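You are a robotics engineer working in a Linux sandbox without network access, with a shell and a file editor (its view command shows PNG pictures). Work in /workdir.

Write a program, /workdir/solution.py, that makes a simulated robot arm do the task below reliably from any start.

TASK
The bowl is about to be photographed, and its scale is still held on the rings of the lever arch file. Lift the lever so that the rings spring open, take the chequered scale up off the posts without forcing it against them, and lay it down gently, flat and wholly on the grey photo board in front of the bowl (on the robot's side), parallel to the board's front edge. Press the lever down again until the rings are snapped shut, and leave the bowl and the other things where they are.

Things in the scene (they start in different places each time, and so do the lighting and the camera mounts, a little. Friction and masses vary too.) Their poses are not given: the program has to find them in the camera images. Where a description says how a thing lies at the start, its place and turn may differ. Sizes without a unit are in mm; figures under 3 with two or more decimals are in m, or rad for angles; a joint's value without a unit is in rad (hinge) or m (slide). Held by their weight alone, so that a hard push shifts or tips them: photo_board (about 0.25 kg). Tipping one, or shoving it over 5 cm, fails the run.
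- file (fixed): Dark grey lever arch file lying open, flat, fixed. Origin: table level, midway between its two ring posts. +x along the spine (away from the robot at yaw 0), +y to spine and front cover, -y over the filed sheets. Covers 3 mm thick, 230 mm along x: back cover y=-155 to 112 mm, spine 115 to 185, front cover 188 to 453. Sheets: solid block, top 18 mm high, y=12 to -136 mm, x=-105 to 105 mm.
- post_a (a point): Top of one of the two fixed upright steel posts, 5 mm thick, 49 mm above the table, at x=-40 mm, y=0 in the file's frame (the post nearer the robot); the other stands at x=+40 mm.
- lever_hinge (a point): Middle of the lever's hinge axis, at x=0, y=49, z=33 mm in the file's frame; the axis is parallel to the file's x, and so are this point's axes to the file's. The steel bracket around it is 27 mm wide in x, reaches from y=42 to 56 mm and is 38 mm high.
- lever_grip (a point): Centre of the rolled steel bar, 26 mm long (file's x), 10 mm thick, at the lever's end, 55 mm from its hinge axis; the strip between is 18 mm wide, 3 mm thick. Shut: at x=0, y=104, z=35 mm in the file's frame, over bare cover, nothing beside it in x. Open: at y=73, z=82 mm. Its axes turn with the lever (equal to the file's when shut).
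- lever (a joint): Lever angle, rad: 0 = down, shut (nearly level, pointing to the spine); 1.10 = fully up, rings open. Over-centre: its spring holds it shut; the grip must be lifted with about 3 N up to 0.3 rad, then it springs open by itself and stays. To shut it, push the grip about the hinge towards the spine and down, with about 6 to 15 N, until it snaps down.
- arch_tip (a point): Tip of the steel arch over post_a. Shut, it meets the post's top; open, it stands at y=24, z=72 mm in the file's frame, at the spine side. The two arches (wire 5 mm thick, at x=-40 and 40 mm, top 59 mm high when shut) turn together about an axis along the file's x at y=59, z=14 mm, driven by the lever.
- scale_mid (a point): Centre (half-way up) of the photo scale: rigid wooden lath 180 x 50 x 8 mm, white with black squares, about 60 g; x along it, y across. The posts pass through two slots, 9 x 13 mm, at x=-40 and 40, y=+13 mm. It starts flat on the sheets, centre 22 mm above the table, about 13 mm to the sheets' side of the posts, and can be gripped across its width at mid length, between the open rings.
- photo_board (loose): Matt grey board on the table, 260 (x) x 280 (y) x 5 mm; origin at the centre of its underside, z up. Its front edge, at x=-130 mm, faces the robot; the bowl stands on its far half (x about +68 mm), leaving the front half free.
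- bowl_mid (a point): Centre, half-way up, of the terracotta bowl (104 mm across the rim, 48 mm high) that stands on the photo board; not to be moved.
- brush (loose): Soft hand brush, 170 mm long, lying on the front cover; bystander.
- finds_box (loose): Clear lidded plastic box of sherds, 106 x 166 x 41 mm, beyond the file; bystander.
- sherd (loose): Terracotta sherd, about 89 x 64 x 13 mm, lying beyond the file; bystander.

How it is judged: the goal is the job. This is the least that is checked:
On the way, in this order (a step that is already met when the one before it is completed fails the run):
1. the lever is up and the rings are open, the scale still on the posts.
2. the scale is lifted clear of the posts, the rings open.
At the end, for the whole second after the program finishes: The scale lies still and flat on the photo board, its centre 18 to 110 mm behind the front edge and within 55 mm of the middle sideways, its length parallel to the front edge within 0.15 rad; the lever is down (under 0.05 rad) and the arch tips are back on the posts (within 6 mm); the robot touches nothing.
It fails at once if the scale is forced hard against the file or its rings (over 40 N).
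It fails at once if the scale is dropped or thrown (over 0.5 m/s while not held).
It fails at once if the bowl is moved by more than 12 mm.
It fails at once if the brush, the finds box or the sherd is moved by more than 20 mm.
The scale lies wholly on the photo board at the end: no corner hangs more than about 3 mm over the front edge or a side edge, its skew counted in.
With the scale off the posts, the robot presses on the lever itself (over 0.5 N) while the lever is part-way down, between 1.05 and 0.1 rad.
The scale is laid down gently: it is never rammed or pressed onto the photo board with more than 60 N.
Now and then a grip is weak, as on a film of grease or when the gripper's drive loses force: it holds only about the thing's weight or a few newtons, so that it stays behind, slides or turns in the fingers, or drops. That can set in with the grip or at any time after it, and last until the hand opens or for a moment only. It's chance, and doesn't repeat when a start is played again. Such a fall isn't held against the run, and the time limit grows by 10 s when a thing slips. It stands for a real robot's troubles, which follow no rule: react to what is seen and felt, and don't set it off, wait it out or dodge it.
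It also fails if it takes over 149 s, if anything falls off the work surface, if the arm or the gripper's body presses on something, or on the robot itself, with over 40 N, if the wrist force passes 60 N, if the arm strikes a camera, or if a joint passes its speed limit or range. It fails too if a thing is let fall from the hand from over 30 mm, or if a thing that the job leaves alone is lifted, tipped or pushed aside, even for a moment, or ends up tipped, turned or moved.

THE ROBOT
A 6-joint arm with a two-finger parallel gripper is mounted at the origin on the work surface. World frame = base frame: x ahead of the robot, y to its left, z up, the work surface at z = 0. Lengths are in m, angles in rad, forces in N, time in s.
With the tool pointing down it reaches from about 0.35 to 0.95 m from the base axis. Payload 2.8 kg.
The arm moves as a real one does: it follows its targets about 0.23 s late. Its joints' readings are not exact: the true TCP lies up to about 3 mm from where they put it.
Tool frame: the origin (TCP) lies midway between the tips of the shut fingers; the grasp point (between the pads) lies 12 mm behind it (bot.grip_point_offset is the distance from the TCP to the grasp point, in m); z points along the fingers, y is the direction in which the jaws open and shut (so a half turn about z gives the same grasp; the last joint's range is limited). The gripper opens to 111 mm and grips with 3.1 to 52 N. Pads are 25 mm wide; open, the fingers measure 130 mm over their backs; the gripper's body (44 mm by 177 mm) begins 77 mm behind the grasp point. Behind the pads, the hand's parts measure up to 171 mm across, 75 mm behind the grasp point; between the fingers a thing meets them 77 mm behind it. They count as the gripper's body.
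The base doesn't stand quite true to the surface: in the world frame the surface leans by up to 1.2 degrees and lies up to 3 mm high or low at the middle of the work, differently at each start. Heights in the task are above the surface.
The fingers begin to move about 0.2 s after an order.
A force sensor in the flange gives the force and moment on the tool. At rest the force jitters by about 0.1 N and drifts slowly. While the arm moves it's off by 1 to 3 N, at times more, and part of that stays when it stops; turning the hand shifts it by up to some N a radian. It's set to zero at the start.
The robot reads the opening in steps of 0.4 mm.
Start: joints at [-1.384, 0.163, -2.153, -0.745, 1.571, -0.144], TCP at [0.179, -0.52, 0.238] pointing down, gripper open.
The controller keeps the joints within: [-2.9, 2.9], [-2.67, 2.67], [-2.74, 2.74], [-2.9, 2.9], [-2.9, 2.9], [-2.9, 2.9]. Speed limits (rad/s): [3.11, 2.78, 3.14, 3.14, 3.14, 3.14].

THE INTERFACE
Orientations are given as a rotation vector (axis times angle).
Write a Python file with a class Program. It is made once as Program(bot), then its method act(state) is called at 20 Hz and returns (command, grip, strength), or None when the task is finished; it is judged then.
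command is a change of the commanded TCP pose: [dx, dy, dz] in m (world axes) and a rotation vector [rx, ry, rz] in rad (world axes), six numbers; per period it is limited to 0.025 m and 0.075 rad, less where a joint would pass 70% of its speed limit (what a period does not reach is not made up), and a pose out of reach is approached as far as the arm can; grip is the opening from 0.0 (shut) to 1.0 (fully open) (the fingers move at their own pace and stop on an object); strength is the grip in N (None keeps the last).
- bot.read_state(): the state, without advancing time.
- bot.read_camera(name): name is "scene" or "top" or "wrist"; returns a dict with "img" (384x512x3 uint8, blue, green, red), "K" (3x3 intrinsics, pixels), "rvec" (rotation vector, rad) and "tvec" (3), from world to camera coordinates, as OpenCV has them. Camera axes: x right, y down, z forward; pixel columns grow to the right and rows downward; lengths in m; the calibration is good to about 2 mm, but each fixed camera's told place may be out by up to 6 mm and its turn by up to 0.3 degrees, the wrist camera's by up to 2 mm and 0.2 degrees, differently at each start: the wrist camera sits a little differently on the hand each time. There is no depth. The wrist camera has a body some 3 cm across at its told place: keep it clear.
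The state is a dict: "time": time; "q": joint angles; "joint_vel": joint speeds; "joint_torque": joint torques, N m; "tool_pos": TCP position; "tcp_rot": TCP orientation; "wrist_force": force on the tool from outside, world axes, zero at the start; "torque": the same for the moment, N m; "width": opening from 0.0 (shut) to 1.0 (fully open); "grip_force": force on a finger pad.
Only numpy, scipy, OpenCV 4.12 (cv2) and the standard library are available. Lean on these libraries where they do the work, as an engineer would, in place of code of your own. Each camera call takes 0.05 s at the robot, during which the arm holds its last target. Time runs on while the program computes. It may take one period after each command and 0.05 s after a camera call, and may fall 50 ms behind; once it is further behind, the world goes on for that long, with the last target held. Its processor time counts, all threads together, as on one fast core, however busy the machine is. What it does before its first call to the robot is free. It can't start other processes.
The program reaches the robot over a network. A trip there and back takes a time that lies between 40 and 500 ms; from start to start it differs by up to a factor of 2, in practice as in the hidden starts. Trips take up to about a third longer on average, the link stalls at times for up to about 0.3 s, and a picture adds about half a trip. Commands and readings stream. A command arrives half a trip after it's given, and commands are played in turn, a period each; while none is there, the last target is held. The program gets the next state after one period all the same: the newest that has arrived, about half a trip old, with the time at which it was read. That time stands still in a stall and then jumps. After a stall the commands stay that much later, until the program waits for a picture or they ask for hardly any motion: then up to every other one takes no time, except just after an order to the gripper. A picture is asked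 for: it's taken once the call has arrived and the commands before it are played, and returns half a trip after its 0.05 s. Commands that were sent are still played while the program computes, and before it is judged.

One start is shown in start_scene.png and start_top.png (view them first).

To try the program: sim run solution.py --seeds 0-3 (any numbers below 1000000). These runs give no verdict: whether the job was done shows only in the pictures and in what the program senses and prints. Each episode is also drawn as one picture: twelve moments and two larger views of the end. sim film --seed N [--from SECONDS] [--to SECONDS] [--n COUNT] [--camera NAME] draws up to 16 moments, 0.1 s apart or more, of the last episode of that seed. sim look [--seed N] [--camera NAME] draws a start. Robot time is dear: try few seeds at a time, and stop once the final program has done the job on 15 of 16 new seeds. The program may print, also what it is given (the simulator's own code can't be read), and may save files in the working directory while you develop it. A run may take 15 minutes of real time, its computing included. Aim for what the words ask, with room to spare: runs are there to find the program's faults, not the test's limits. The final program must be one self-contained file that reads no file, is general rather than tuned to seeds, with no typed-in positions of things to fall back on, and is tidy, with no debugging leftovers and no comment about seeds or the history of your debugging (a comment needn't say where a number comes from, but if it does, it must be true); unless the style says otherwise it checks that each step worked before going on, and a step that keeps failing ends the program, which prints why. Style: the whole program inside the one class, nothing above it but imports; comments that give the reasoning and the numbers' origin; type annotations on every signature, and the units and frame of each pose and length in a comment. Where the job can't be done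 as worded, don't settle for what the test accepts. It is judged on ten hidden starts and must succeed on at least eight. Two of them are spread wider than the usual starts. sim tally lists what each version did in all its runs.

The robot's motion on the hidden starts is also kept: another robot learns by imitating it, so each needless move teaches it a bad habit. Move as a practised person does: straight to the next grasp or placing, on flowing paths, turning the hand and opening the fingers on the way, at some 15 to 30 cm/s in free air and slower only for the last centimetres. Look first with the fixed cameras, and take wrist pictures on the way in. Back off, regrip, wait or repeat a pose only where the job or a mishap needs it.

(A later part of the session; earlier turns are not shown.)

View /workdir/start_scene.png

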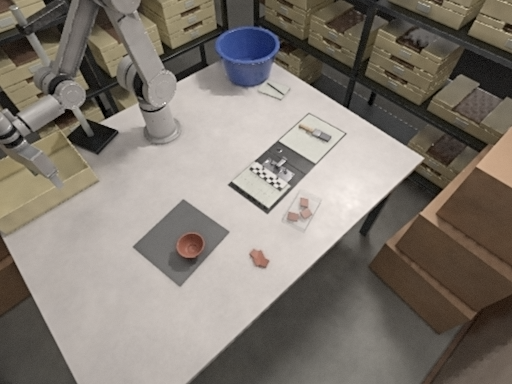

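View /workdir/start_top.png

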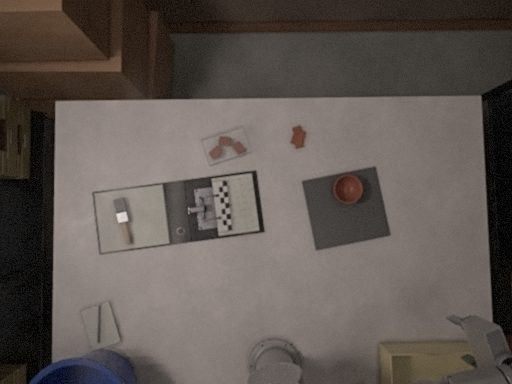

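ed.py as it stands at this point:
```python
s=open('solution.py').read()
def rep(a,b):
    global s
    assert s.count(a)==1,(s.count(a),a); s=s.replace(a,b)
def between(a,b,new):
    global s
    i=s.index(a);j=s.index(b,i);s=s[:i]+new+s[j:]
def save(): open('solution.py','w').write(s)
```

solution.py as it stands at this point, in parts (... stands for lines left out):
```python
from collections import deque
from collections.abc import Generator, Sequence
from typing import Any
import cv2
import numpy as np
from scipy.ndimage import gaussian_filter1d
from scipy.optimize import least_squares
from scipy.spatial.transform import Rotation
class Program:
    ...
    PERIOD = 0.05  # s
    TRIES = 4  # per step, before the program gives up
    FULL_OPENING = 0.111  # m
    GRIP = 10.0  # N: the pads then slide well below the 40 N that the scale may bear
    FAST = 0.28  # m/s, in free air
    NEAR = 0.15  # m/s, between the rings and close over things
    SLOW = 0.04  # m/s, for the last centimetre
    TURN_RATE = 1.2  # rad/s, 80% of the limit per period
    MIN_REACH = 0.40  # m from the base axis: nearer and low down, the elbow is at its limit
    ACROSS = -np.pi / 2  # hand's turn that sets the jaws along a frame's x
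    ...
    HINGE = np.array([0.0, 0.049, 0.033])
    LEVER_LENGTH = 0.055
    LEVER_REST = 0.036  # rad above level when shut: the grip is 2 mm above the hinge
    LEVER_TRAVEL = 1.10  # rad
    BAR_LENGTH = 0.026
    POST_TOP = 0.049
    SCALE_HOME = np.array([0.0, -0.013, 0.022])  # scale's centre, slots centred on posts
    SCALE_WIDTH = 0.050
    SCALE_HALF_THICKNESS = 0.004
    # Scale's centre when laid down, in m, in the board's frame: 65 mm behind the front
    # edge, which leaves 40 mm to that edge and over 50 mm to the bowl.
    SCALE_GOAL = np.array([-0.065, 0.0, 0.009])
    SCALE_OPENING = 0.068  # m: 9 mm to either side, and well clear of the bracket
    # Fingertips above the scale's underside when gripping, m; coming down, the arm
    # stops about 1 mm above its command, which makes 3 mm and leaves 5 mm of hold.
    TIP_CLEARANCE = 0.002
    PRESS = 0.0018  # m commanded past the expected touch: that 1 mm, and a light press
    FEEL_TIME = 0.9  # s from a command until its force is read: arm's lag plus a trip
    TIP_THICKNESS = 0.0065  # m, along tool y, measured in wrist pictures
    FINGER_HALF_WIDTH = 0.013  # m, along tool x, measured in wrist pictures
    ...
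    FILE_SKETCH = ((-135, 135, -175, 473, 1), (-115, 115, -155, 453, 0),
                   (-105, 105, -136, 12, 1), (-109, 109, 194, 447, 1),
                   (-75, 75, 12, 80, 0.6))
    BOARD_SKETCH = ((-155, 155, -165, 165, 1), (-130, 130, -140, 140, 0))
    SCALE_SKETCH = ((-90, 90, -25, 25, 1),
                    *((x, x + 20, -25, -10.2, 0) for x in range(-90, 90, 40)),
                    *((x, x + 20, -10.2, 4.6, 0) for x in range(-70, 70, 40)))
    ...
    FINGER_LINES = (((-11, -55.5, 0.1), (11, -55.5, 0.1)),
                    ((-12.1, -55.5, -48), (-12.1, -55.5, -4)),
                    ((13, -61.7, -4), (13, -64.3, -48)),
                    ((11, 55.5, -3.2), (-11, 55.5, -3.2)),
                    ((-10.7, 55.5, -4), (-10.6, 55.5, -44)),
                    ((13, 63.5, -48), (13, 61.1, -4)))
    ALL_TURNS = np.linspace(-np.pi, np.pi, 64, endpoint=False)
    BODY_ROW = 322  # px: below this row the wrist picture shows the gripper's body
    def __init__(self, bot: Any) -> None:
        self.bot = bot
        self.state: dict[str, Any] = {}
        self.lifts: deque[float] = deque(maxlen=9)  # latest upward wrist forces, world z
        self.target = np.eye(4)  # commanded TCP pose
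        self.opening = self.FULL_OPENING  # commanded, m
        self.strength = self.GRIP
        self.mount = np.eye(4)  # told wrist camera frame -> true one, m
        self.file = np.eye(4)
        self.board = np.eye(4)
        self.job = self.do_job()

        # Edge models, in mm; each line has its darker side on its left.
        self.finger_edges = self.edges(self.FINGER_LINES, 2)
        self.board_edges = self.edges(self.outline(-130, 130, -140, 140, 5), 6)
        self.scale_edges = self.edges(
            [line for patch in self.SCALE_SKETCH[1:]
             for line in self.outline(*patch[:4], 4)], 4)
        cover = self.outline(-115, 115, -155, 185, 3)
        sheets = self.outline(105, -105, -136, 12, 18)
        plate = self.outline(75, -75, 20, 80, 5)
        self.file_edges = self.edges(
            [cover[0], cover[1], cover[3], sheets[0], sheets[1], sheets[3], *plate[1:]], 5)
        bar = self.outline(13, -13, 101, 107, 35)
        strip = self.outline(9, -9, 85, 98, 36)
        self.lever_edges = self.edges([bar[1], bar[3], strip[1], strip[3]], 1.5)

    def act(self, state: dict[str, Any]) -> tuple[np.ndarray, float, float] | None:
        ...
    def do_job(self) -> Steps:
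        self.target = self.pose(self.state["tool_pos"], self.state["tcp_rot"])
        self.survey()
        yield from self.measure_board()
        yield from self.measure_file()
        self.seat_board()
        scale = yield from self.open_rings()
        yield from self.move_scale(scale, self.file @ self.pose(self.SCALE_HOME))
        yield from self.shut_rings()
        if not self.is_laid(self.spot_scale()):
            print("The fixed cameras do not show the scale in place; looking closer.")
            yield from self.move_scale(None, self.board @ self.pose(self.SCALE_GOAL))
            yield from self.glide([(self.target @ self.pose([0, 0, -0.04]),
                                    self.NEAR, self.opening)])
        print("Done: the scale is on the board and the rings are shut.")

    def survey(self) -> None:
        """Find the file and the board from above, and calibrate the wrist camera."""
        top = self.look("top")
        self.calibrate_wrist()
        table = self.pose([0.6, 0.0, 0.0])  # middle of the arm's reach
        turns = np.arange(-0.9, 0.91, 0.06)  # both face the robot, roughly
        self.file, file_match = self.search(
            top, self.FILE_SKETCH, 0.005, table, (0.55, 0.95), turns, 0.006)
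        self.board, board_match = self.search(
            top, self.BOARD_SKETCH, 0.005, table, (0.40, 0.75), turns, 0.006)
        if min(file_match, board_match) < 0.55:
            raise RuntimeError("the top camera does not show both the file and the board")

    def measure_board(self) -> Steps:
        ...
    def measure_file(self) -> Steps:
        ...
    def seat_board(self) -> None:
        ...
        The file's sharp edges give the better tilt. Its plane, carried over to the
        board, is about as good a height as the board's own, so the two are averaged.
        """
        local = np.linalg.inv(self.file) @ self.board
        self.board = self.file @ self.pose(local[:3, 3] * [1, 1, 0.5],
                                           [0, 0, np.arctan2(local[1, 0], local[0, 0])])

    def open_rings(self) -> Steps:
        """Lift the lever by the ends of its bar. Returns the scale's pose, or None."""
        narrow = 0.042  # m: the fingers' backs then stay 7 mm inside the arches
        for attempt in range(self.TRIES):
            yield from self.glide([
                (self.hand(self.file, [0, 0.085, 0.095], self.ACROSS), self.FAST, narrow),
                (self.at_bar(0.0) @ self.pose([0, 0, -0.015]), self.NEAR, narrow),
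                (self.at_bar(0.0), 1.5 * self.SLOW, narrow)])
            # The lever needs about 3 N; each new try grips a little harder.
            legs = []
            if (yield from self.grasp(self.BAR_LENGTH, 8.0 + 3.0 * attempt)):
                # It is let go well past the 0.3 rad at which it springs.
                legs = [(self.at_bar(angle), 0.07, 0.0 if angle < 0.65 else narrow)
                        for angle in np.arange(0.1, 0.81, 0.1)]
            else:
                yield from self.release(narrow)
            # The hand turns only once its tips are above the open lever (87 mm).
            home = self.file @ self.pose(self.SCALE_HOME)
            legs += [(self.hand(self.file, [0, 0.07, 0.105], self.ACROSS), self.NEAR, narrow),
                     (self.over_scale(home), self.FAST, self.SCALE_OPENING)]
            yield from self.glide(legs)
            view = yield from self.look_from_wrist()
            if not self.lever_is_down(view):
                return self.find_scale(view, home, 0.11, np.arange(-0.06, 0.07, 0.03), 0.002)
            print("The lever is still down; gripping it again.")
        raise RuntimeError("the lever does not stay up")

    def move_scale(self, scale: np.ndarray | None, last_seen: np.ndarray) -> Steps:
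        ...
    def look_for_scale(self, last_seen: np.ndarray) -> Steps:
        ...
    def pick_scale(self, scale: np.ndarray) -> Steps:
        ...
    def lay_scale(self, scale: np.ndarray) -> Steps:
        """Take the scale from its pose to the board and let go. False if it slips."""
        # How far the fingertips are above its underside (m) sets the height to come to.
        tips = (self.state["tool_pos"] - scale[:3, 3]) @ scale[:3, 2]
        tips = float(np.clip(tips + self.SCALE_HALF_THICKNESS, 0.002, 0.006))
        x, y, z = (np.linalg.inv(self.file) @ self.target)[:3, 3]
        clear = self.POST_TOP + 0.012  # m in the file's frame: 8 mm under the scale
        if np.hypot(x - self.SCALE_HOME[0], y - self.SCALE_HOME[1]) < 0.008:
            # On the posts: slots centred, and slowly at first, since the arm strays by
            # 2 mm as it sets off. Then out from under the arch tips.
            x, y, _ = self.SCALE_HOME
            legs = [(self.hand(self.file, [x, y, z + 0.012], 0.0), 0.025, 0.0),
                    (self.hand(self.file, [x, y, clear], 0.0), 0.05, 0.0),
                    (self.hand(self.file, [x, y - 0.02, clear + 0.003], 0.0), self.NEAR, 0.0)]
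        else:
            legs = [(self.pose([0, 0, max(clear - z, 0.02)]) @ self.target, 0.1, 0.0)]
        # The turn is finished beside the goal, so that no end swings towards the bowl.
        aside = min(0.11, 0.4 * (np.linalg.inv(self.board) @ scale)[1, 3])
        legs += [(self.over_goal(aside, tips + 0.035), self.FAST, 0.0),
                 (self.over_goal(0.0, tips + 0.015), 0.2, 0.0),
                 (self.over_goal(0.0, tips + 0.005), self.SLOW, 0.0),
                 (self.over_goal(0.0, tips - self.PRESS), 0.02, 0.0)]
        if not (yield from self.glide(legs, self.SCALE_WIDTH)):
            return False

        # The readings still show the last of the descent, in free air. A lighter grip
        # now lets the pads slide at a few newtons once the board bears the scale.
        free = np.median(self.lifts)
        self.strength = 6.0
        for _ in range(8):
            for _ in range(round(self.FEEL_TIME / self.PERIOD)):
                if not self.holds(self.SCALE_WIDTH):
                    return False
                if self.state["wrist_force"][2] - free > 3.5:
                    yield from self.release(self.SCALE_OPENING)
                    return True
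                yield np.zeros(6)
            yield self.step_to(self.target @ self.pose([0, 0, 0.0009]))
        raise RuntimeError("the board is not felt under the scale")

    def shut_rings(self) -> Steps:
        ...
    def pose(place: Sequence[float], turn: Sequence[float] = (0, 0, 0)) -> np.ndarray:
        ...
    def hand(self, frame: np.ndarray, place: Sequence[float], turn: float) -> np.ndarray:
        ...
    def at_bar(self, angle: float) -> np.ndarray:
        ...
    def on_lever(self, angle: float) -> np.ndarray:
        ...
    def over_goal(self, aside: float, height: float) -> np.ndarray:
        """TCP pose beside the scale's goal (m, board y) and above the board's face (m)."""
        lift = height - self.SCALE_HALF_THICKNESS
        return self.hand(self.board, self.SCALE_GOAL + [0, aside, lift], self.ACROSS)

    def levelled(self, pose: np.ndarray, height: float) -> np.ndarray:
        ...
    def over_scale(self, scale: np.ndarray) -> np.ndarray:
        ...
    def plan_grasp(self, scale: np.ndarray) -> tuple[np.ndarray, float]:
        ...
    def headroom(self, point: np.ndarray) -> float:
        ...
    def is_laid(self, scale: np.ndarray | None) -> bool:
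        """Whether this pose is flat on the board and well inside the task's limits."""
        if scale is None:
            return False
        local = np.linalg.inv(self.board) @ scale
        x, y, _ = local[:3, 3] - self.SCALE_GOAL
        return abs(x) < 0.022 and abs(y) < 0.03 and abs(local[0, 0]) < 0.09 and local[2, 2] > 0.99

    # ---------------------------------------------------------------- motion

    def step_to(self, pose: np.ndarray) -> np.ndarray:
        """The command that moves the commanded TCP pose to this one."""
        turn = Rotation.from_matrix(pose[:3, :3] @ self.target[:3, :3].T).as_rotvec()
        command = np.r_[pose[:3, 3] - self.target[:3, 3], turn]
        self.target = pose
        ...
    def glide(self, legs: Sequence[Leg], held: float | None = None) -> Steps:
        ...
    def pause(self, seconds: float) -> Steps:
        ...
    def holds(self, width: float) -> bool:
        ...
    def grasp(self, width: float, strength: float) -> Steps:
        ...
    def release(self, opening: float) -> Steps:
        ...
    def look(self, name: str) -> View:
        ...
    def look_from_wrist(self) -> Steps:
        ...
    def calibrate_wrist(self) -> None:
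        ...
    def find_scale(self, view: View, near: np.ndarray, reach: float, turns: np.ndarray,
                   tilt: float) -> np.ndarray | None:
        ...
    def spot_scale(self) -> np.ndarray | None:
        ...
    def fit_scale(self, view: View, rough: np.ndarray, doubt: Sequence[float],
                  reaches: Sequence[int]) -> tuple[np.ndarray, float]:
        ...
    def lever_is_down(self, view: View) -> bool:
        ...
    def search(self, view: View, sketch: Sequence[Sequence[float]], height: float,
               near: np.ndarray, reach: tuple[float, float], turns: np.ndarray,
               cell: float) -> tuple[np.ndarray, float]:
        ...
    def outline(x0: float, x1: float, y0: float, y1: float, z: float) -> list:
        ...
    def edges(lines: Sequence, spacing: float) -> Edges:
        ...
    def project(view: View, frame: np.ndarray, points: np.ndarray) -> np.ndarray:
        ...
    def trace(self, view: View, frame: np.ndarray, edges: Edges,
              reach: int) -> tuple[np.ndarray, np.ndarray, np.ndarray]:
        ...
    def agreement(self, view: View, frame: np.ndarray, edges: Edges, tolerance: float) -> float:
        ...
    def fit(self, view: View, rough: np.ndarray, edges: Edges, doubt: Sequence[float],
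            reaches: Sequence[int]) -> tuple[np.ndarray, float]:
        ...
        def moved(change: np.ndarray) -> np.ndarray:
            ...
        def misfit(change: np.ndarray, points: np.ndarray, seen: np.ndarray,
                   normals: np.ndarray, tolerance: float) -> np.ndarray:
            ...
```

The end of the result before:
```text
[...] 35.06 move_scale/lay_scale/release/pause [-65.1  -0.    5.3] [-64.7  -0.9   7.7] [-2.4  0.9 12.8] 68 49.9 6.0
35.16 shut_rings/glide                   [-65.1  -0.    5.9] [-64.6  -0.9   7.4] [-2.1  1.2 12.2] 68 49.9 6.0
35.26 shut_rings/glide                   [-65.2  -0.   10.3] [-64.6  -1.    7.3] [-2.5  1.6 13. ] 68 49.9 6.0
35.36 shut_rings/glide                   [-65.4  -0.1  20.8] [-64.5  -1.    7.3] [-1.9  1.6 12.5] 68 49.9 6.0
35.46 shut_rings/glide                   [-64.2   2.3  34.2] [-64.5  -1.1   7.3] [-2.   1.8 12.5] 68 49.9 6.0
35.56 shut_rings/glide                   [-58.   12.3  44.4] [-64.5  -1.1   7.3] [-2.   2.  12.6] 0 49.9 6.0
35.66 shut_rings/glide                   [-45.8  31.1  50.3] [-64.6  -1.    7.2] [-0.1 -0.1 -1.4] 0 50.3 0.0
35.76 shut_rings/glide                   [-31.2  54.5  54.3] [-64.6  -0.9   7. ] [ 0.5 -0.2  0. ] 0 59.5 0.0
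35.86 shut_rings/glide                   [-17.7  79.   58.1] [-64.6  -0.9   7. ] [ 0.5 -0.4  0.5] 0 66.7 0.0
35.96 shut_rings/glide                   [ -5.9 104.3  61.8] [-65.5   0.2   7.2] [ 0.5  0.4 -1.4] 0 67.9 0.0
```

```bash
cd /workdir; python3 - <<'E'
from ed import *
between("    # Scale's centre when laid down","    SCALE_OPENING","")
rep("    TRIES = 4 ","    TRIES = 5 ")
rep("        self.job = self.do_job()","        self.goal = np.zeros(2)  # scale's centre when laid down: board x and y, m\n        self.job = self.do_job()")
rep("        self.seat_board()\n","        self.seat_board()\n        self.choose_goal()\n")
rep("self.move_scale(None, self.board @ self.pose(self.SCALE_GOAL))","self.move_scale(None, self.over_goal(0.0, 0.0))")
rep("    def open_rings",'''    def choose_goal(self) -> None:
        """Choose where on the board the scale is to lie.

        Mid-way across and 65 mm behind the front edge, it has 40 mm to that edge and
        over 50 mm to the bowl. On a board very near the base it moves out into reach,
        by no more than leaves 20 mm to the task's limits and the side edges.
        """
        best = np.array([-0.065, 0.0])  # board x and y, m
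        shifts = np.mgrid[0:0.026:0.005, -0.03:0.031:0.005].reshape(2, -1).T
        places = (best + shifts) @ self.board[:2, :2].T + self.board[:2, 3]  # world, m
        too_near = np.maximum(0, self.MIN_REACH - np.linalg.norm(places, axis=1))
        self.goal = best + shifts[np.argmin(10 * too_near + np.linalg.norm(shifts, axis=1))]

    def open_rings''')
between("        # The turn is finished beside","                 (self.over_goal(0.0, tips + 0.015)",'''        # It stays above the bowl's rim (48 mm) until it is turned and beside its goal.
        aside = min(0.11, 0.4 * (np.linalg.inv(self.board) @ scale)[1, 3])
        legs += [(self.over_goal(aside, tips + 0.063), self.FAST, 0.0),
                 (self.over_goal(0.3 * aside, tips + 0.04), self.FAST, 0.0),
''')
rep("(self.over_goal(0.0, tips + 0.015), 0.2, 0.0)","(self.over_goal(0.0, tips + 0.015), self.NEAR, 0.0)")
rep('''        lift = height - self.SCALE_HALF_THICKNESS
        return self.hand(self.board, self.SCALE_GOAL + [0, aside, lift], self.ACROSS)''','''        x, y = self.goal
        return self.hand(self.board, [x, y + aside, self.BOARD_THICKNESS + height], self.ACROSS)''')
rep("    SCALE_HALF_THICKNESS = 0.004\n","    SCALE_HALF_THICKNESS = 0.004\n    BOARD_THICKNESS = 0.005\n\n")
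between("        x, y, _ = local[:3, 3] - self.SCALE_GOAL","    # ---------------------------------------------------------------- motion",'''        x, y, _ = local[:3, 3]  # m; within these bounds no corner passes an edge
        parallel, flat = abs(local[0, 0]) < 0.09, local[2, 2] > 0.995
        return -0.095 < x < -0.028 and abs(y) < 0.042 and parallel and flat

''')
rep("(0.40, 0.75), turns","(0.45, 0.75), turns")
save()
E
cat solution.py; awk 'length>99' solution.py
```

```text
from collections import deque
from collections.abc import Generator, Sequence
from typing import Any

import cv2
import numpy as np
from scipy.ndimage import gaussian_filter1d
from scipy.optimize import least_squares
from scipy.spatial.transform import Rotation


class Program:
    """Open the file's rings, lay its scale on the photo board, and shut the rings.

    The top camera finds the file and the board to about a centimetre. Wrist pictures
    taken on the way in refine that to about a millimetre by fitting the things' edges.
    The arm is stiff (some 30 N/mm) and a force is felt more than half a second after
    the command that causes it, so heights come from the pictures, and a light grip,
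    which slides before it forces anything, supplies the compliance.

    A pose is a 4x4 matrix from a thing's frame to the world frame, in m, unless a
    comment says otherwise. The frames "file", "scale", "board" and "tool" are the
    task's. Angles are in rad, forces in N, times in s.
    """

    Steps = Generator[np.ndarray, None, Any]  # one command per period, then a result
    View = tuple[np.ndarray, np.ndarray]  # grey picture, 3x4 projection (world m -> px)
    Edges = tuple[np.ndarray, np.ndarray]  # points (m) and directions, thing's frame
    Leg = tuple[np.ndarray, float, float]  # TCP pose, speed (m/s), opening (m)

    PERIOD = 0.05  # s
    TRIES = 5  # per step, before the program gives up
    FULL_OPENING = 0.111  # m
    GRIP = 10.0  # N: the pads then slide well below the 40 N that the scale may bear
    FAST = 0.28  # m/s, in free air
    NEAR = 0.15  # m/s, between the rings and close over things
    SLOW = 0.04  # m/s, for the last centimetre
    TURN_RATE = 1.2  # rad/s, 80% of the limit per period
    MIN_REACH = 0.40  # m from the base axis: nearer and low down, the elbow is at its limit
    ACROSS = -np.pi / 2  # hand's turn that sets the jaws along a frame's x

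    # From the task, in m, in the file's frame.
    HINGE = np.array([0.0, 0.049, 0.033])
    LEVER_LENGTH = 0.055
    LEVER_REST = 0.036  # rad above level when shut: the grip is 2 mm above the hinge
    LEVER_TRAVEL = 1.10  # rad
    BAR_LENGTH = 0.026
    POST_TOP = 0.049
    SCALE_HOME = np.array([0.0, -0.013, 0.022])  # scale's centre, slots centred on posts
    SCALE_WIDTH = 0.050
    SCALE_HALF_THICKNESS = 0.004
    BOARD_THICKNESS = 0.005

    SCALE_OPENING = 0.068  # m: 9 mm to either side, and well clear of the bracket
    # Fingertips above the scale's underside when gripping, m; coming down, the arm
    # stops about 1 mm above its command, which makes 3 mm and leaves 5 mm of hold.
    TIP_CLEARANCE = 0.002
    PRESS = 0.0018  # m commanded past the expected touch: that 1 mm, and a light press
    FEEL_TIME = 0.9  # s from a command until its force is read: arm's lag plus a trip
    TIP_THICKNESS = 0.0065  # m, along tool y, measured in wrist pictures
    FINGER_HALF_WIDTH = 0.013  # m, along tool x, measured in wrist pictures

    # Flat sketches for the coarse search, as (x0, x1, y0, y1, shade) in mm in the
    # thing's frame. The first patch is the sketch's extent. What the task does not
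    # give (lining, steel plate, chequers) was measured in rectified pictures.
    FILE_SKETCH = ((-135, 135, -175, 473, 1), (-115, 115, -155, 453, 0),
                   (-105, 105, -136, 12, 1), (-109, 109, 194, 447, 1),
                   (-75, 75, 12, 80, 0.6))
    BOARD_SKETCH = ((-155, 155, -165, 165, 1), (-130, 130, -140, 140, 0))
    SCALE_SKETCH = ((-90, 90, -25, 25, 1),
                    *((x, x + 20, -25, -10.2, 0) for x in range(-90, 90, 40)),
                    *((x, x + 20, -10.2, 4.6, 0) for x in range(-70, 70, 40)))
    # Outline of the open fingers as the wrist camera sees it, in mm in the tool frame,
    # averaged over many wrist pictures.
    FINGER_LINES = (((-11, -55.5, 0.1), (11, -55.5, 0.1)),
                    ((-12.1, -55.5, -48), (-12.1, -55.5, -4)),
                    ((13, -61.7, -4), (13, -64.3, -48)),
                    ((11, 55.5, -3.2), (-11, 55.5, -3.2)),
                    ((-10.7, 55.5, -4), (-10.6, 55.5, -44)),
                    ((13, 63.5, -48), (13, 61.1, -4)))
    ALL_TURNS = np.linspace(-np.pi, np.pi, 64, endpoint=False)
    BODY_ROW = 322  # px: below this row the wrist picture shows the gripper's body

    def __init__(self, bot: Any) -> None:
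        self.bot = bot
        self.state: dict[str, Any] = {}
        self.lifts: deque[float] = deque(maxlen=9)  # latest upward wrist forces, world z
        self.target = np.eye(4)  # commanded TCP pose
        self.opening = self.FULL_OPENING  # commanded, m
        self.strength = self.GRIP
        self.mount = np.eye(4)  # told wrist camera frame -> true one, m
        self.file = np.eye(4)
        self.board = np.eye(4)
        self.goal = np.zeros(2)  # scale's centre when laid down: board x and y, m
        self.job = self.do_job()

        # Edge models, in mm; each line has its darker side on its left.
        self.finger_edges = self.edges(self.FINGER_LINES, 2)
        self.board_edges = self.edges(self.outline(-130, 130, -140, 140, 5), 6)
        self.scale_edges = self.edges(
            [line for patch in self.SCALE_SKETCH[1:]
             for line in self.outline(*patch[:4], 4)], 4)
        cover = self.outline(-115, 115, -155, 185, 3)
        sheets = self.outline(105, -105, -136, 12, 18)
        plate = self.outline(75, -75, 20, 80, 5)
        self.file_edges = self.edges(
            [cover[0], cover[1], cover[3], sheets[0], sheets[1], sheets[3], *plate[1:]], 5)
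        bar = self.outline(13, -13, 101, 107, 35)
        strip = self.outline(9, -9, 85, 98, 36)
        self.lever_edges = self.edges([bar[1], bar[3], strip[1], strip[3]], 1.5)

    def act(self, state: dict[str, Any]) -> tuple[np.ndarray, float, float] | None:
        self.state = state
        self.lifts.append(state["wrist_force"][2])
        try:
            command = next(self.job, None)
        except RuntimeError as reason:
            print(f"Stopped: {reason}")
            return None
        if command is None:
            return None
        return command, self.opening / self.FULL_OPENING, self.strength

    # ------------------------------------------------------------------ the job

    def do_job(self) -> Steps:
        self.target = self.pose(self.state["tool_pos"], self.state["tcp_rot"])
        self.survey()
        yield from self.measure_board()
        yield from self.measure_file()
        self.seat_board()
        self.choose_goal()
        scale = yield from self.open_rings()
        yield from self.move_scale(scale, self.file @ self.pose(self.SCALE_HOME))
        yield from self.shut_rings()
        if not self.is_laid(self.spot_scale()):
            print("The fixed cameras do not show the scale in place; looking closer.")
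            yield from self.move_scale(None, self.over_goal(0.0, 0.0))
            yield from self.glide([(self.target @ self.pose([0, 0, -0.04]),
                                    self.NEAR, self.opening)])
        print("Done: the scale is on the board and the rings are shut.")

    def survey(self) -> None:
        """Find the file and the board from above, and calibrate the wrist camera."""
        top = self.look("top")
        self.calibrate_wrist()
        table = self.pose([0.6, 0.0, 0.0])  # middle of the arm's reach
        turns = np.arange(-0.9, 0.91, 0.06)  # both face the robot, roughly
        self.file, file_match = self.search(
            top, self.FILE_SKETCH, 0.005, table, (0.55, 0.95), turns, 0.006)
        self.board, board_match = self.search(
            top, self.BOARD_SKETCH, 0.005, table, (0.45, 0.75), turns, 0.006)
        if min(file_match, board_match) < 0.55:
            raise RuntimeError("the top camera does not show both the file and the board")

    def measure_board(self) -> Steps:
        """Pass over the board on the way to the file, and take its exact pose."""
        for attempt in range(self.TRIES):
            # From here (board frame, m) the wrist camera sees all four edges.
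            spot = [-0.03, -0.012, 0.20 + 0.02 * attempt]
            yield from self.glide([(self.hand(self.board, spot, self.ACROSS),
                                    self.FAST, self.FULL_OPENING)])
            view = yield from self.look_from_wrist()
            rough, _ = self.search(view, self.BOARD_SKETCH, 0.005, self.board,
                                   (0.20, 0.21), np.arange(-0.06, 0.07, 0.03), 0.003)
            board, share = self.fit(view, rough, self.board_edges,
                                    (0.005, 0.01, 0.012, 0.03), (12, 7, 3, 2))
            if share > 0.45:
                self.board = board
                return
        raise RuntimeError("the wrist camera cannot make out the board's edges")

    def measure_file(self) -> Steps:
        """Take the file's exact pose from a spot on the way to the lever."""
        for attempt in range(self.TRIES):
            # From here (file frame, m) the view runs from the cover's edge to the lever.
            spot = [-0.02, -0.025, 0.18 + 0.02 * attempt]
            yield from self.glide([(self.hand(self.file, spot, self.ACROSS),
                                    self.FAST, self.FULL_OPENING)])
            view = yield from self.look_from_wrist()
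            # The chequers cannot be mistaken, and they tie the file down to a few mm.
            home = self.file @ self.pose(self.SCALE_HOME)
            scale = self.find_scale(view, home, 0.13, np.arange(-0.09, 0.1, 0.03), 0.004)
            if scale is not None:
                rough = scale @ self.pose(-self.SCALE_HOME)
                file, share = self.fit(view, rough, self.file_edges,
                                       (0.003, 0.0003, 0.012, 0.02), (7, 4, 2))
                if share > 0.4:
                    self.file = file
                    return
        raise RuntimeError("the wrist camera cannot make out the file with its scale")

    def seat_board(self) -> None:
        """Improve the board's tilt and height, knowing that it shares the file's surface.

        The file's sharp edges give the better tilt. Its plane, carried over to the
        board, is about as good a height as the board's own, so the two are averaged.
        """
        local = np.linalg.inv(self.file) @ self.board
        self.board = self.file @ self.pose(local[:3, 3] * [1, 1, 0.5],
                                           [0, 0, np.arctan2(local[1, 0], local[0, 0])])

    def choose_goal(self) -> None:
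        """Choose where on the board the scale is to lie.

        Mid-way across and 65 mm behind the front edge, it has 40 mm to that edge and
        over 50 mm to the bowl. On a board very near the base it moves out into reach,
        by no more than leaves 20 mm to the task's limits and the side edges.
        """
        best = np.array([-0.065, 0.0])  # board x and y, m
        shifts = np.mgrid[0:0.026:0.005, -0.03:0.031:0.005].reshape(2, -1).T
        places = (best + shifts) @ self.board[:2, :2].T + self.board[:2, 3]  # world, m
        too_near = np.maximum(0, self.MIN_REACH - np.linalg.norm(places, axis=1))
        self.goal = best + shifts[np.argmin(10 * too_near + np.linalg.norm(shifts, axis=1))]

    def open_rings(self) -> Steps:
        """Lift the lever by the ends of its bar. Returns the scale's pose, or None."""
        narrow = 0.042  # m: the fingers' backs then stay 7 mm inside the arches
        for attempt in range(self.TRIES):
            yield from self.glide([
                (self.hand(self.file, [0, 0.085, 0.095], self.ACROSS), self.FAST, narrow),
                (self.at_bar(0.0) @ self.pose([0, 0, -0.015]), self.NEAR, narrow),
                (self.at_bar(0.0), 1.5 * self.SLOW, narrow)])
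            # The lever needs about 3 N; each new try grips a little harder.
            legs = []
            if (yield from self.grasp(self.BAR_LENGTH, 8.0 + 3.0 * attempt)):
                # It is let go well past the 0.3 rad at which it springs.
                legs = [(self.at_bar(angle), 0.07, 0.0 if angle < 0.65 else narrow)
                        for angle in np.arange(0.1, 0.81, 0.1)]
            else:
                yield from self.release(narrow)
            # The hand turns only once its tips are above the open lever (87 mm).
            home = self.file @ self.pose(self.SCALE_HOME)
            legs += [(self.hand(self.file, [0, 0.07, 0.105], self.ACROSS), self.NEAR, narrow),
                     (self.over_scale(home), self.FAST, self.SCALE_OPENING)]
            yield from self.glide(legs)
            view = yield from self.look_from_wrist()
            if not self.lever_is_down(view):
                return self.find_scale(view, home, 0.11, np.arange(-0.06, 0.07, 0.03), 0.002)
            print("The lever is still down; gripping it again.")
        raise RuntimeError("the lever does not stay up")

    def move_scale(self, scale: np.ndarray | None, last_seen: np.ndarray) -> Steps:
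        """Bring the scale to the board, fetching it again if it slips.

        scale is its pose, or None if it must be looked for around the pose last_seen.
        """
        for _ in range(self.TRIES):
            if scale is None:
                scale = yield from self.look_for_scale(last_seen)
                if self.is_laid(scale):
                    return
            if (yield from self.pick_scale(scale)) and (yield from self.lay_scale(scale)):
                return
            print("The scale is not in the hand; looking for it.")
            # The readings are old enough to tell where the hand was when it was lost.
            scale, last_seen = None, self.pose(self.state["tool_pos"], self.state["tcp_rot"])
        raise RuntimeError("the scale keeps slipping from the fingers")

    def look_for_scale(self, last_seen: np.ndarray) -> Steps:
        """Find the scale around a pose, and return its pose as seen from right above."""
        spot = self.over_scale(last_seen)
        rise = max(0.0, spot[2, 3] - 0.01 - self.target[2, 3])  # m, clear of the lever
        legs = [(self.pose([0, 0, rise]) @ self.target, self.NEAR, self.SCALE_OPENING)]
        for attempt in range(self.TRIES + 1):
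            yield from self.glide(legs + [(spot, self.FAST, self.SCALE_OPENING)])
            legs = []
            view = yield from self.look_from_wrist()
            scale = self.find_scale(view, self.levelled(spot, 0.018), 0.24, self.ALL_TURNS, 0.25)
            if scale is None:
                # Widen the view; failing that, ask the fixed cameras.
                scale = self.spot_scale() if attempt % 2 else None
                spot = self.pose([0, 0, 0.07]) @ spot if scale is None else self.over_scale(scale)
                continue
            change = np.linalg.inv(spot) @ self.over_scale(scale)
            if np.linalg.norm(change[:3, 3]) < 0.03 and change[0, 0] > np.cos(0.3):
                return scale
            spot = self.over_scale(scale)
        raise RuntimeError("the scale cannot be found")
< truncated lines 280-434 >
...loat:
        """Height (m) of a homogeneous world point over sheets, cover, board or table."""
        x, y, z = 1000 * (np.linalg.inv(self.file) @ point)[:3]  # mm, sizes from the task
        if abs(x) < 107 and -138 < y < 14:
            return (z - 18) / 1000
        if abs(x) < 117 and -157 < y < 455:
            return (z - 3) / 1000
        x, y, z = 1000 * (np.linalg.inv(self.board) @ point)[:3]
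        return (z - 5 if abs(x) < 132 and abs(y) < 142 else z) / 1000

    def is_laid(self, scale: np.ndarray | None) -> bool:
        """Whether this pose is flat on the board and well inside the task's limits."""
        if scale is None:
            return False
        local = np.linalg.inv(self.board) @ scale
        x, y, _ = local[:3, 3]  # m; within these bounds no corner passes an edge
        parallel, flat = abs(local[0, 0]) < 0.09, local[2, 2] > 0.995
        return -0.095 < x < -0.028 and abs(y) < 0.042 and parallel and flat

    # ---------------------------------------------------------------- motion

    def step_to(self, pose: np.ndarray) -> np.ndarray:
        """The command that moves the commanded TCP pose to this one."""
        turn = Rotation.from_matrix(pose[:3, :3] @ self.target[:3, :3].T).as_rotvec()
        command = np.r_[pose[:3, 3] - self.target[:3, 3], turn]
        self.target = pose
        return command

    def glide(self, legs: Sequence[Leg], held: float | None = None) -> Steps:
        """Run through the legs in one movement, with rounded corners and soft ends.

        If held is a thing's width (m), the movement ends as soon as that thing is
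        gone from the fingers. Returns whether it ran to its end.
        """
        poses = np.array([self.target] + [leg[0] for leg in legs])
        turns = Rotation.from_matrix(poses[:, :3, :3])
        knots = np.c_[poses[:, :3, 3], (turns * turns[0].inv()).as_rotvec()]
        spans = np.diff(knots, axis=0)
        durations = np.maximum(
            np.linalg.norm(spans[:, :3], axis=1) / [leg[1] for leg in legs],
            np.linalg.norm(spans[:, 3:], axis=1) / self.TURN_RATE)
        times = np.r_[0, np.cumsum(durations + 1e-6)]
        # Smoothing over 3 periods to either side gives the ramps and the corners.
        ticks = np.arange(-2, np.ceil(times[-1] / self.PERIOD) + 4) * self.PERIOD
        path = np.column_stack([np.interp(ticks, times, column) for column in knots.T])
        # A command out of reach would be cut short and the commanded pose lost track of.
        path[:, :2] *= np.maximum(1, self.MIN_REACH / np.hypot(*path[:, :2].T))[:, None]
        path = gaussian_filter1d(path, 2.0, axis=0, mode="nearest", radius=3)
        for tick, point in zip(ticks, path):
            if held is not None and not self.holds(held):
                return False
            self.opening = legs[np.searchsorted(times[1:-1], tick)][2]
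            pose = self.pose(point[:3], point[3:])
            pose[:3, :3] = pose[:3, :3] @ poses[0, :3, :3]
            yield self.step_to(pose)
        return True

    def pause(self, seconds: float) -> Steps:
        for _ in range(round(seconds / self.PERIOD)):
            yield np.zeros(6)

    def holds(self, width: float) -> bool:
        """Whether the fingers stand at a thing of this width (m)."""
        return abs(self.state["width"] * self.FULL_OPENING - width) < 0.005

    def grasp(self, width: float, strength: float) -> Steps:
        """Shut the fingers. Returns whether they bear firmly on a thing of this width (m)."""
        wide = self.opening
        for _ in range(2):
            self.opening, self.strength = 0.0, strength
            limp = 0.0  # s for which the pads have touched without force
            for _ in range(round(2.5 / self.PERIOD)):
                yield np.zeros(6)
                if self.state["width"] * self.FULL_OPENING < width - 0.005:
                    return False
                if self.holds(width):
                    if self.state["grip_force"] > 0.6 * strength:
                        return True
                    limp += self.PERIOD
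                if limp > 0.5:  # longer than a stall of the link
                    break
            print("The grip feels weak; gripping again.")
            self.opening = wide
            yield from self.pause(self.FEEL_TIME)
        return False

    def release(self, opening: float) -> Steps:
        """Open the fingers to this width (m), with a head start over the arm."""
        self.opening = opening
        yield from self.pause(0.2)

    # ---------------------------------------------------------------- vision

    def look(self, name: str) -> View:
        shot = self.bot.read_camera(name)
        picture = shot["img"].astype(np.float32).mean(axis=2)
        to_camera = self.pose(shot["tvec"], shot["rvec"])
        if name == "wrist":
            picture, to_camera = picture[:self.BODY_ROW], self.mount @ to_camera
        return cv2.GaussianBlur(picture, (0, 0), 0.7), shot["K"] @ to_camera[:3]

    def look_from_wrist(self) -> Steps:
        """A wrist picture, once the lagging arm has all but stopped."""
        yield from self.pause(0.15)
        return self.look("wrist")

    def calibrate_wrist(self) -> None:
        """Correct the wrist camera's told mount by where it sees the open fingers."""
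        shot = self.bot.read_camera("wrist")
        # Red less blue sets the grey-green pads off against table and crate alike.
        picture = shot["img"][:self.BODY_ROW].astype(np.float32) @ np.float32([-0.6, 0.2, 1.4])
        view = cv2.GaussianBlur(picture, (0, 0), 0.7), shot["K"] @ np.eye(4)[:3]
        tool = self.pose(shot["tvec"], shot["rvec"]) @ self.target  # tool -> camera, m
        points, directions = self.finger_edges
        edges = points @ tool[:3, :3].T + tool[:3, 3], directions @ tool[:3, :3].T
        mount, share = self.fit(view, np.eye(4), edges,
                                (0.0012, 0.0012, 0.002, 0.002), (8, 5, 3, 2))
        if share > 0.5:
            self.mount = mount

    def find_scale(self, view: View, near: np.ndarray, reach: float, turns: np.ndarray,
                   tilt: float) -> np.ndarray | None:
        """The scale's pose in a wrist picture, or None.

        It is sought within reach (m) of the pose near, at these turns from it, and
        may be tilted against it by about tilt.
        """
        rough, match = self.search(view, self.SCALE_SKETCH, self.SCALE_HALF_THICKNESS,
                                   near, (reach, reach), turns, 0.0025)
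        scale, share = self.fit_scale(view, rough, (0.01, 0.01, tilt, 0.05), (9, 6, 4, 2))
        return scale if match > 0.4 and share > 0.6 else None

    def spot_scale(self) -> np.ndarray | None:
        """The scale's rough pose from the first fixed camera that shows it, or None."""
        between = self.pose((self.file[:3, 3] + self.board[:3, 3]) / 2 + [0, 0, 0.009])
        for name in ("top", "scene"):
            view = self.look(name)
            rough, match = self.search(view, self.SCALE_SKETCH, self.SCALE_HALF_THICKNESS,
                                       between, (0.45, 0.45), self.ALL_TURNS, 0.005)
            if match > 0.6:
                return self.fit_scale(view, rough, (0.005, 0.001, 0.001, 0.05), (2, 1))[0]
        return None

    def fit_scale(self, view: View, rough: np.ndarray, doubt: Sequence[float],
                  reaches: Sequence[int]) -> tuple[np.ndarray, float]:
        """As fit(), but also tells the scale's two ways round apart.

        Given a half turn and moved along by one square, eight of its nine black
        squares cover each other, so both such poses are tried against the picture.
        """
        scale, _ = self.fit(view, rough, self.scale_edges, doubt, reaches)
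        row_line = self.SCALE_SKETCH[1][3] / 1000  # m, scale y between the two rows
        rivals = [scale] + [scale @ self.pose([x, 2 * row_line, 0], [0, 0, np.pi])
                            for x in (-0.02, 0.02)]
        shares = [self.agreement(view, rival, self.scale_edges, 1.0) for rival in rivals]
        return rivals[np.argmax(shares)], max(shares)

    def lever_is_down(self, view: View) -> bool:
        """Whether the lever's bright end shows against the cover where it lies shut."""
        return self.agreement(view, self.file, self.lever_edges, 3.5) > 0.55

    def search(self, view: View, sketch: Sequence[Sequence[float]], height: float,
               near: np.ndarray, reach: tuple[float, float], turns: np.ndarray,
               cell: float) -> tuple[np.ndarray, float]:
        """Slide and turn a sketch over the picture, rectified to a plane.

        The plane lies at height (m) in the frame near, and is searched to reach (m)
        along x and y in cells of that size (m). Returns the best pose and its
        normalised correlation.
        """
        picture, projection = view
        picture = np.log(picture + 10)  # so that shadow does not weaken a match
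        patches = np.array(sketch, float)
        x0, x1, y0, y1 = patches[0, :4] / 1000
        x, y = np.meshgrid(np.arange(x0 + cell / 2, x1, cell), np.arange(y0 + cell / 2, y1, cell))
        template = np.zeros(x.shape, np.float32)
        for left, right, low, high, shade in patches / [1000, 1000, 1000, 1000, 1]:
            template[(x >= left) & (x < right) & (y >= low) & (y < high)] = shade
        size = [round(2 * half / cell) for half in reach]
        cells = np.array([[cell, 0, -reach[0]], [0, cell, -reach[1]], [0, 0, height], [0, 0, 1]])
        best = near, -1.0
        for turn in turns:
            frame = near @ self.pose([0, 0, 0], [0, 0, turn])
            flat = cv2.warpPerspective(picture, projection @ frame @ cells, size,
                                       flags=cv2.INTER_LINEAR | cv2.WARP_INVERSE_MAP,
                                       borderMode=cv2.BORDER_REPLICATE)
            scores = cv2.matchTemplate(flat, template, cv2.TM_CCOEFF_NORMED)
            _, match, _, corner = cv2.minMaxLoc(scores)
            if match > best[1]:
                place = np.array(corner) * cell - reach - [x[0, 0], y[0, 0]]
                best = frame @ self.pose([*place, 0]), match
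        return best

    @staticmethod
    def outline(x0: float, x1: float, y0: float, y1: float, z: float) -> list:
        """A level rectangle's four lines: dark inside if x0 < x1, else light inside."""
        corners = [(x0, y0, z), (x1, y0, z), (x1, y1, z), (x0, y1, z)]
        return list(zip(corners, corners[1:] + corners[:1]))

    @staticmethod
    def edges(lines: Sequence, spacing: float) -> Edges:
        """Points along lines, corners left out. Lines and spacing are in mm."""
        points, directions = [], []
        for start, end in np.array(lines, float):
            length = np.linalg.norm(end - start)
            count = max(2, int(length / spacing))
            points.extend(np.linspace(start, end, count + 2)[1:-1] / 1000)
            directions.extend([(end - start) / length] * count)
        return np.array(points), np.array(directions)

    @staticmethod
    def project(view: View, frame: np.ndarray, points: np.ndarray) -> np.ndarray:
        """Pixels of points given in m in the frame."""
        matrix = view[1] @ frame
        pixels = points @ matrix[:, :3].T + matrix[:, 3]
        return pixels[:, :2] / pixels[:, 2:]

    def trace(self, view: View, frame: np.ndarray, edges: Edges,
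              reach: int) -> tuple[np.ndarray, np.ndarray, np.ndarray]:
        """Look up to reach (px) across each edge point for a rise in shade.

        Returns the points' pixels, their normals, and how far along the normal the
        edge lies (px; NaN where there is none).
        """
        points, directions = edges
        pixels = self.project(view, frame, points)
        along = self.project(view, frame, points + 1e-4 * directions) - pixels
        normals = along[:, ::-1] * [-1, 1] / np.linalg.norm(along, axis=1, keepdims=True)
        steps = np.arange(-reach - 1, reach + 1.1, 0.5)
        rays = pixels[:, None] + normals[:, None] * steps[:, None]
        shades = cv2.remap(view[0], rays.astype(np.float32), None, cv2.INTER_CUBIC,
                           borderValue=np.nan)
        rise = np.nan_to_num(shades[:, 2:] - shades[:, :-2])  # grey levels per px
        inner = rise[:, 1:-1]
        # A rise of 4 is well above the noise. The first clear one from the dark side is
        # the thing's edge; a later one, even if steeper, is the end of its shadow.
        floor = np.maximum(4, 0.35 * inner.max(axis=1, keepdims=True))
        peaks = (inner > floor) & (inner >= rise[:, :-2]) & (inner >= rise[:, 2:])
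        peak = np.argmax(peaks, axis=1) + 1
        before, top, after = (rise[np.arange(len(peak)), peak + k] for k in (-1, 0, 1))
        # A parabola through the peak places the edge between the samples.
        offsets = steps[peak + 1] + 0.25 * (before - after) / np.minimum(
            before - 2 * top + after, -1e-6)
        return pixels, normals, np.where(peaks.any(axis=1), offsets, np.nan)

    def agreement(self, view: View, frame: np.ndarray, edges: Edges, tolerance: float) -> float:
        """Share of the edge points that have an edge of the picture within tolerance (px)."""
        offsets = self.trace(view, frame, edges, int(tolerance) + 1)[2]
        return float(np.mean(np.abs(offsets) < tolerance))

    def fit(self, view: View, rough: np.ndarray, edges: Edges, doubt: Sequence[float],
            reaches: Sequence[int]) -> tuple[np.ndarray, float]:
        """Refine a pose until its edges lie on the picture's, in ever narrower passes.

        doubt says how far off the rough pose may be: along its x and y, along its z
        (both m), in tilt and in turn. Returns the pose and the share of the edge
        points that agree with it.
        """
        spread = np.repeat(doubt, [2, 1, 2, 1])

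        def moved(change: np.ndarray) -> np.ndarray:
            return rough @ self.pose(*np.split(change * spread, 2))

        def misfit(change: np.ndarray, points: np.ndarray, seen: np.ndarray,
                   normals: np.ndarray, tolerance: float) -> np.ndarray:
            gaps = self.project(view, moved(change), points) - seen
            errors = np.sum(gaps * normals, axis=1) / tolerance
            # Cauchy loss on the edges, so that hidden ones count little; plain prior.
            return np.r_[np.sign(errors) * np.sqrt(np.log1p(errors ** 2)), change]

        change = np.zeros(6)
        for reach in reaches:
            pixels, normals, offsets = self.trace(view, moved(change), edges, reach)
            found = np.isfinite(offsets)
            seen = pixels + normals * offsets[:, None]
            change = least_squares(
                misfit, change, method="lm", xtol=1e-3, ftol=1e-4,
                args=(edges[0][found], seen[found], normals[found], reach / 5)).x
        return moved(change), self.agreement(view, moved(change), edges, 1.0)
```

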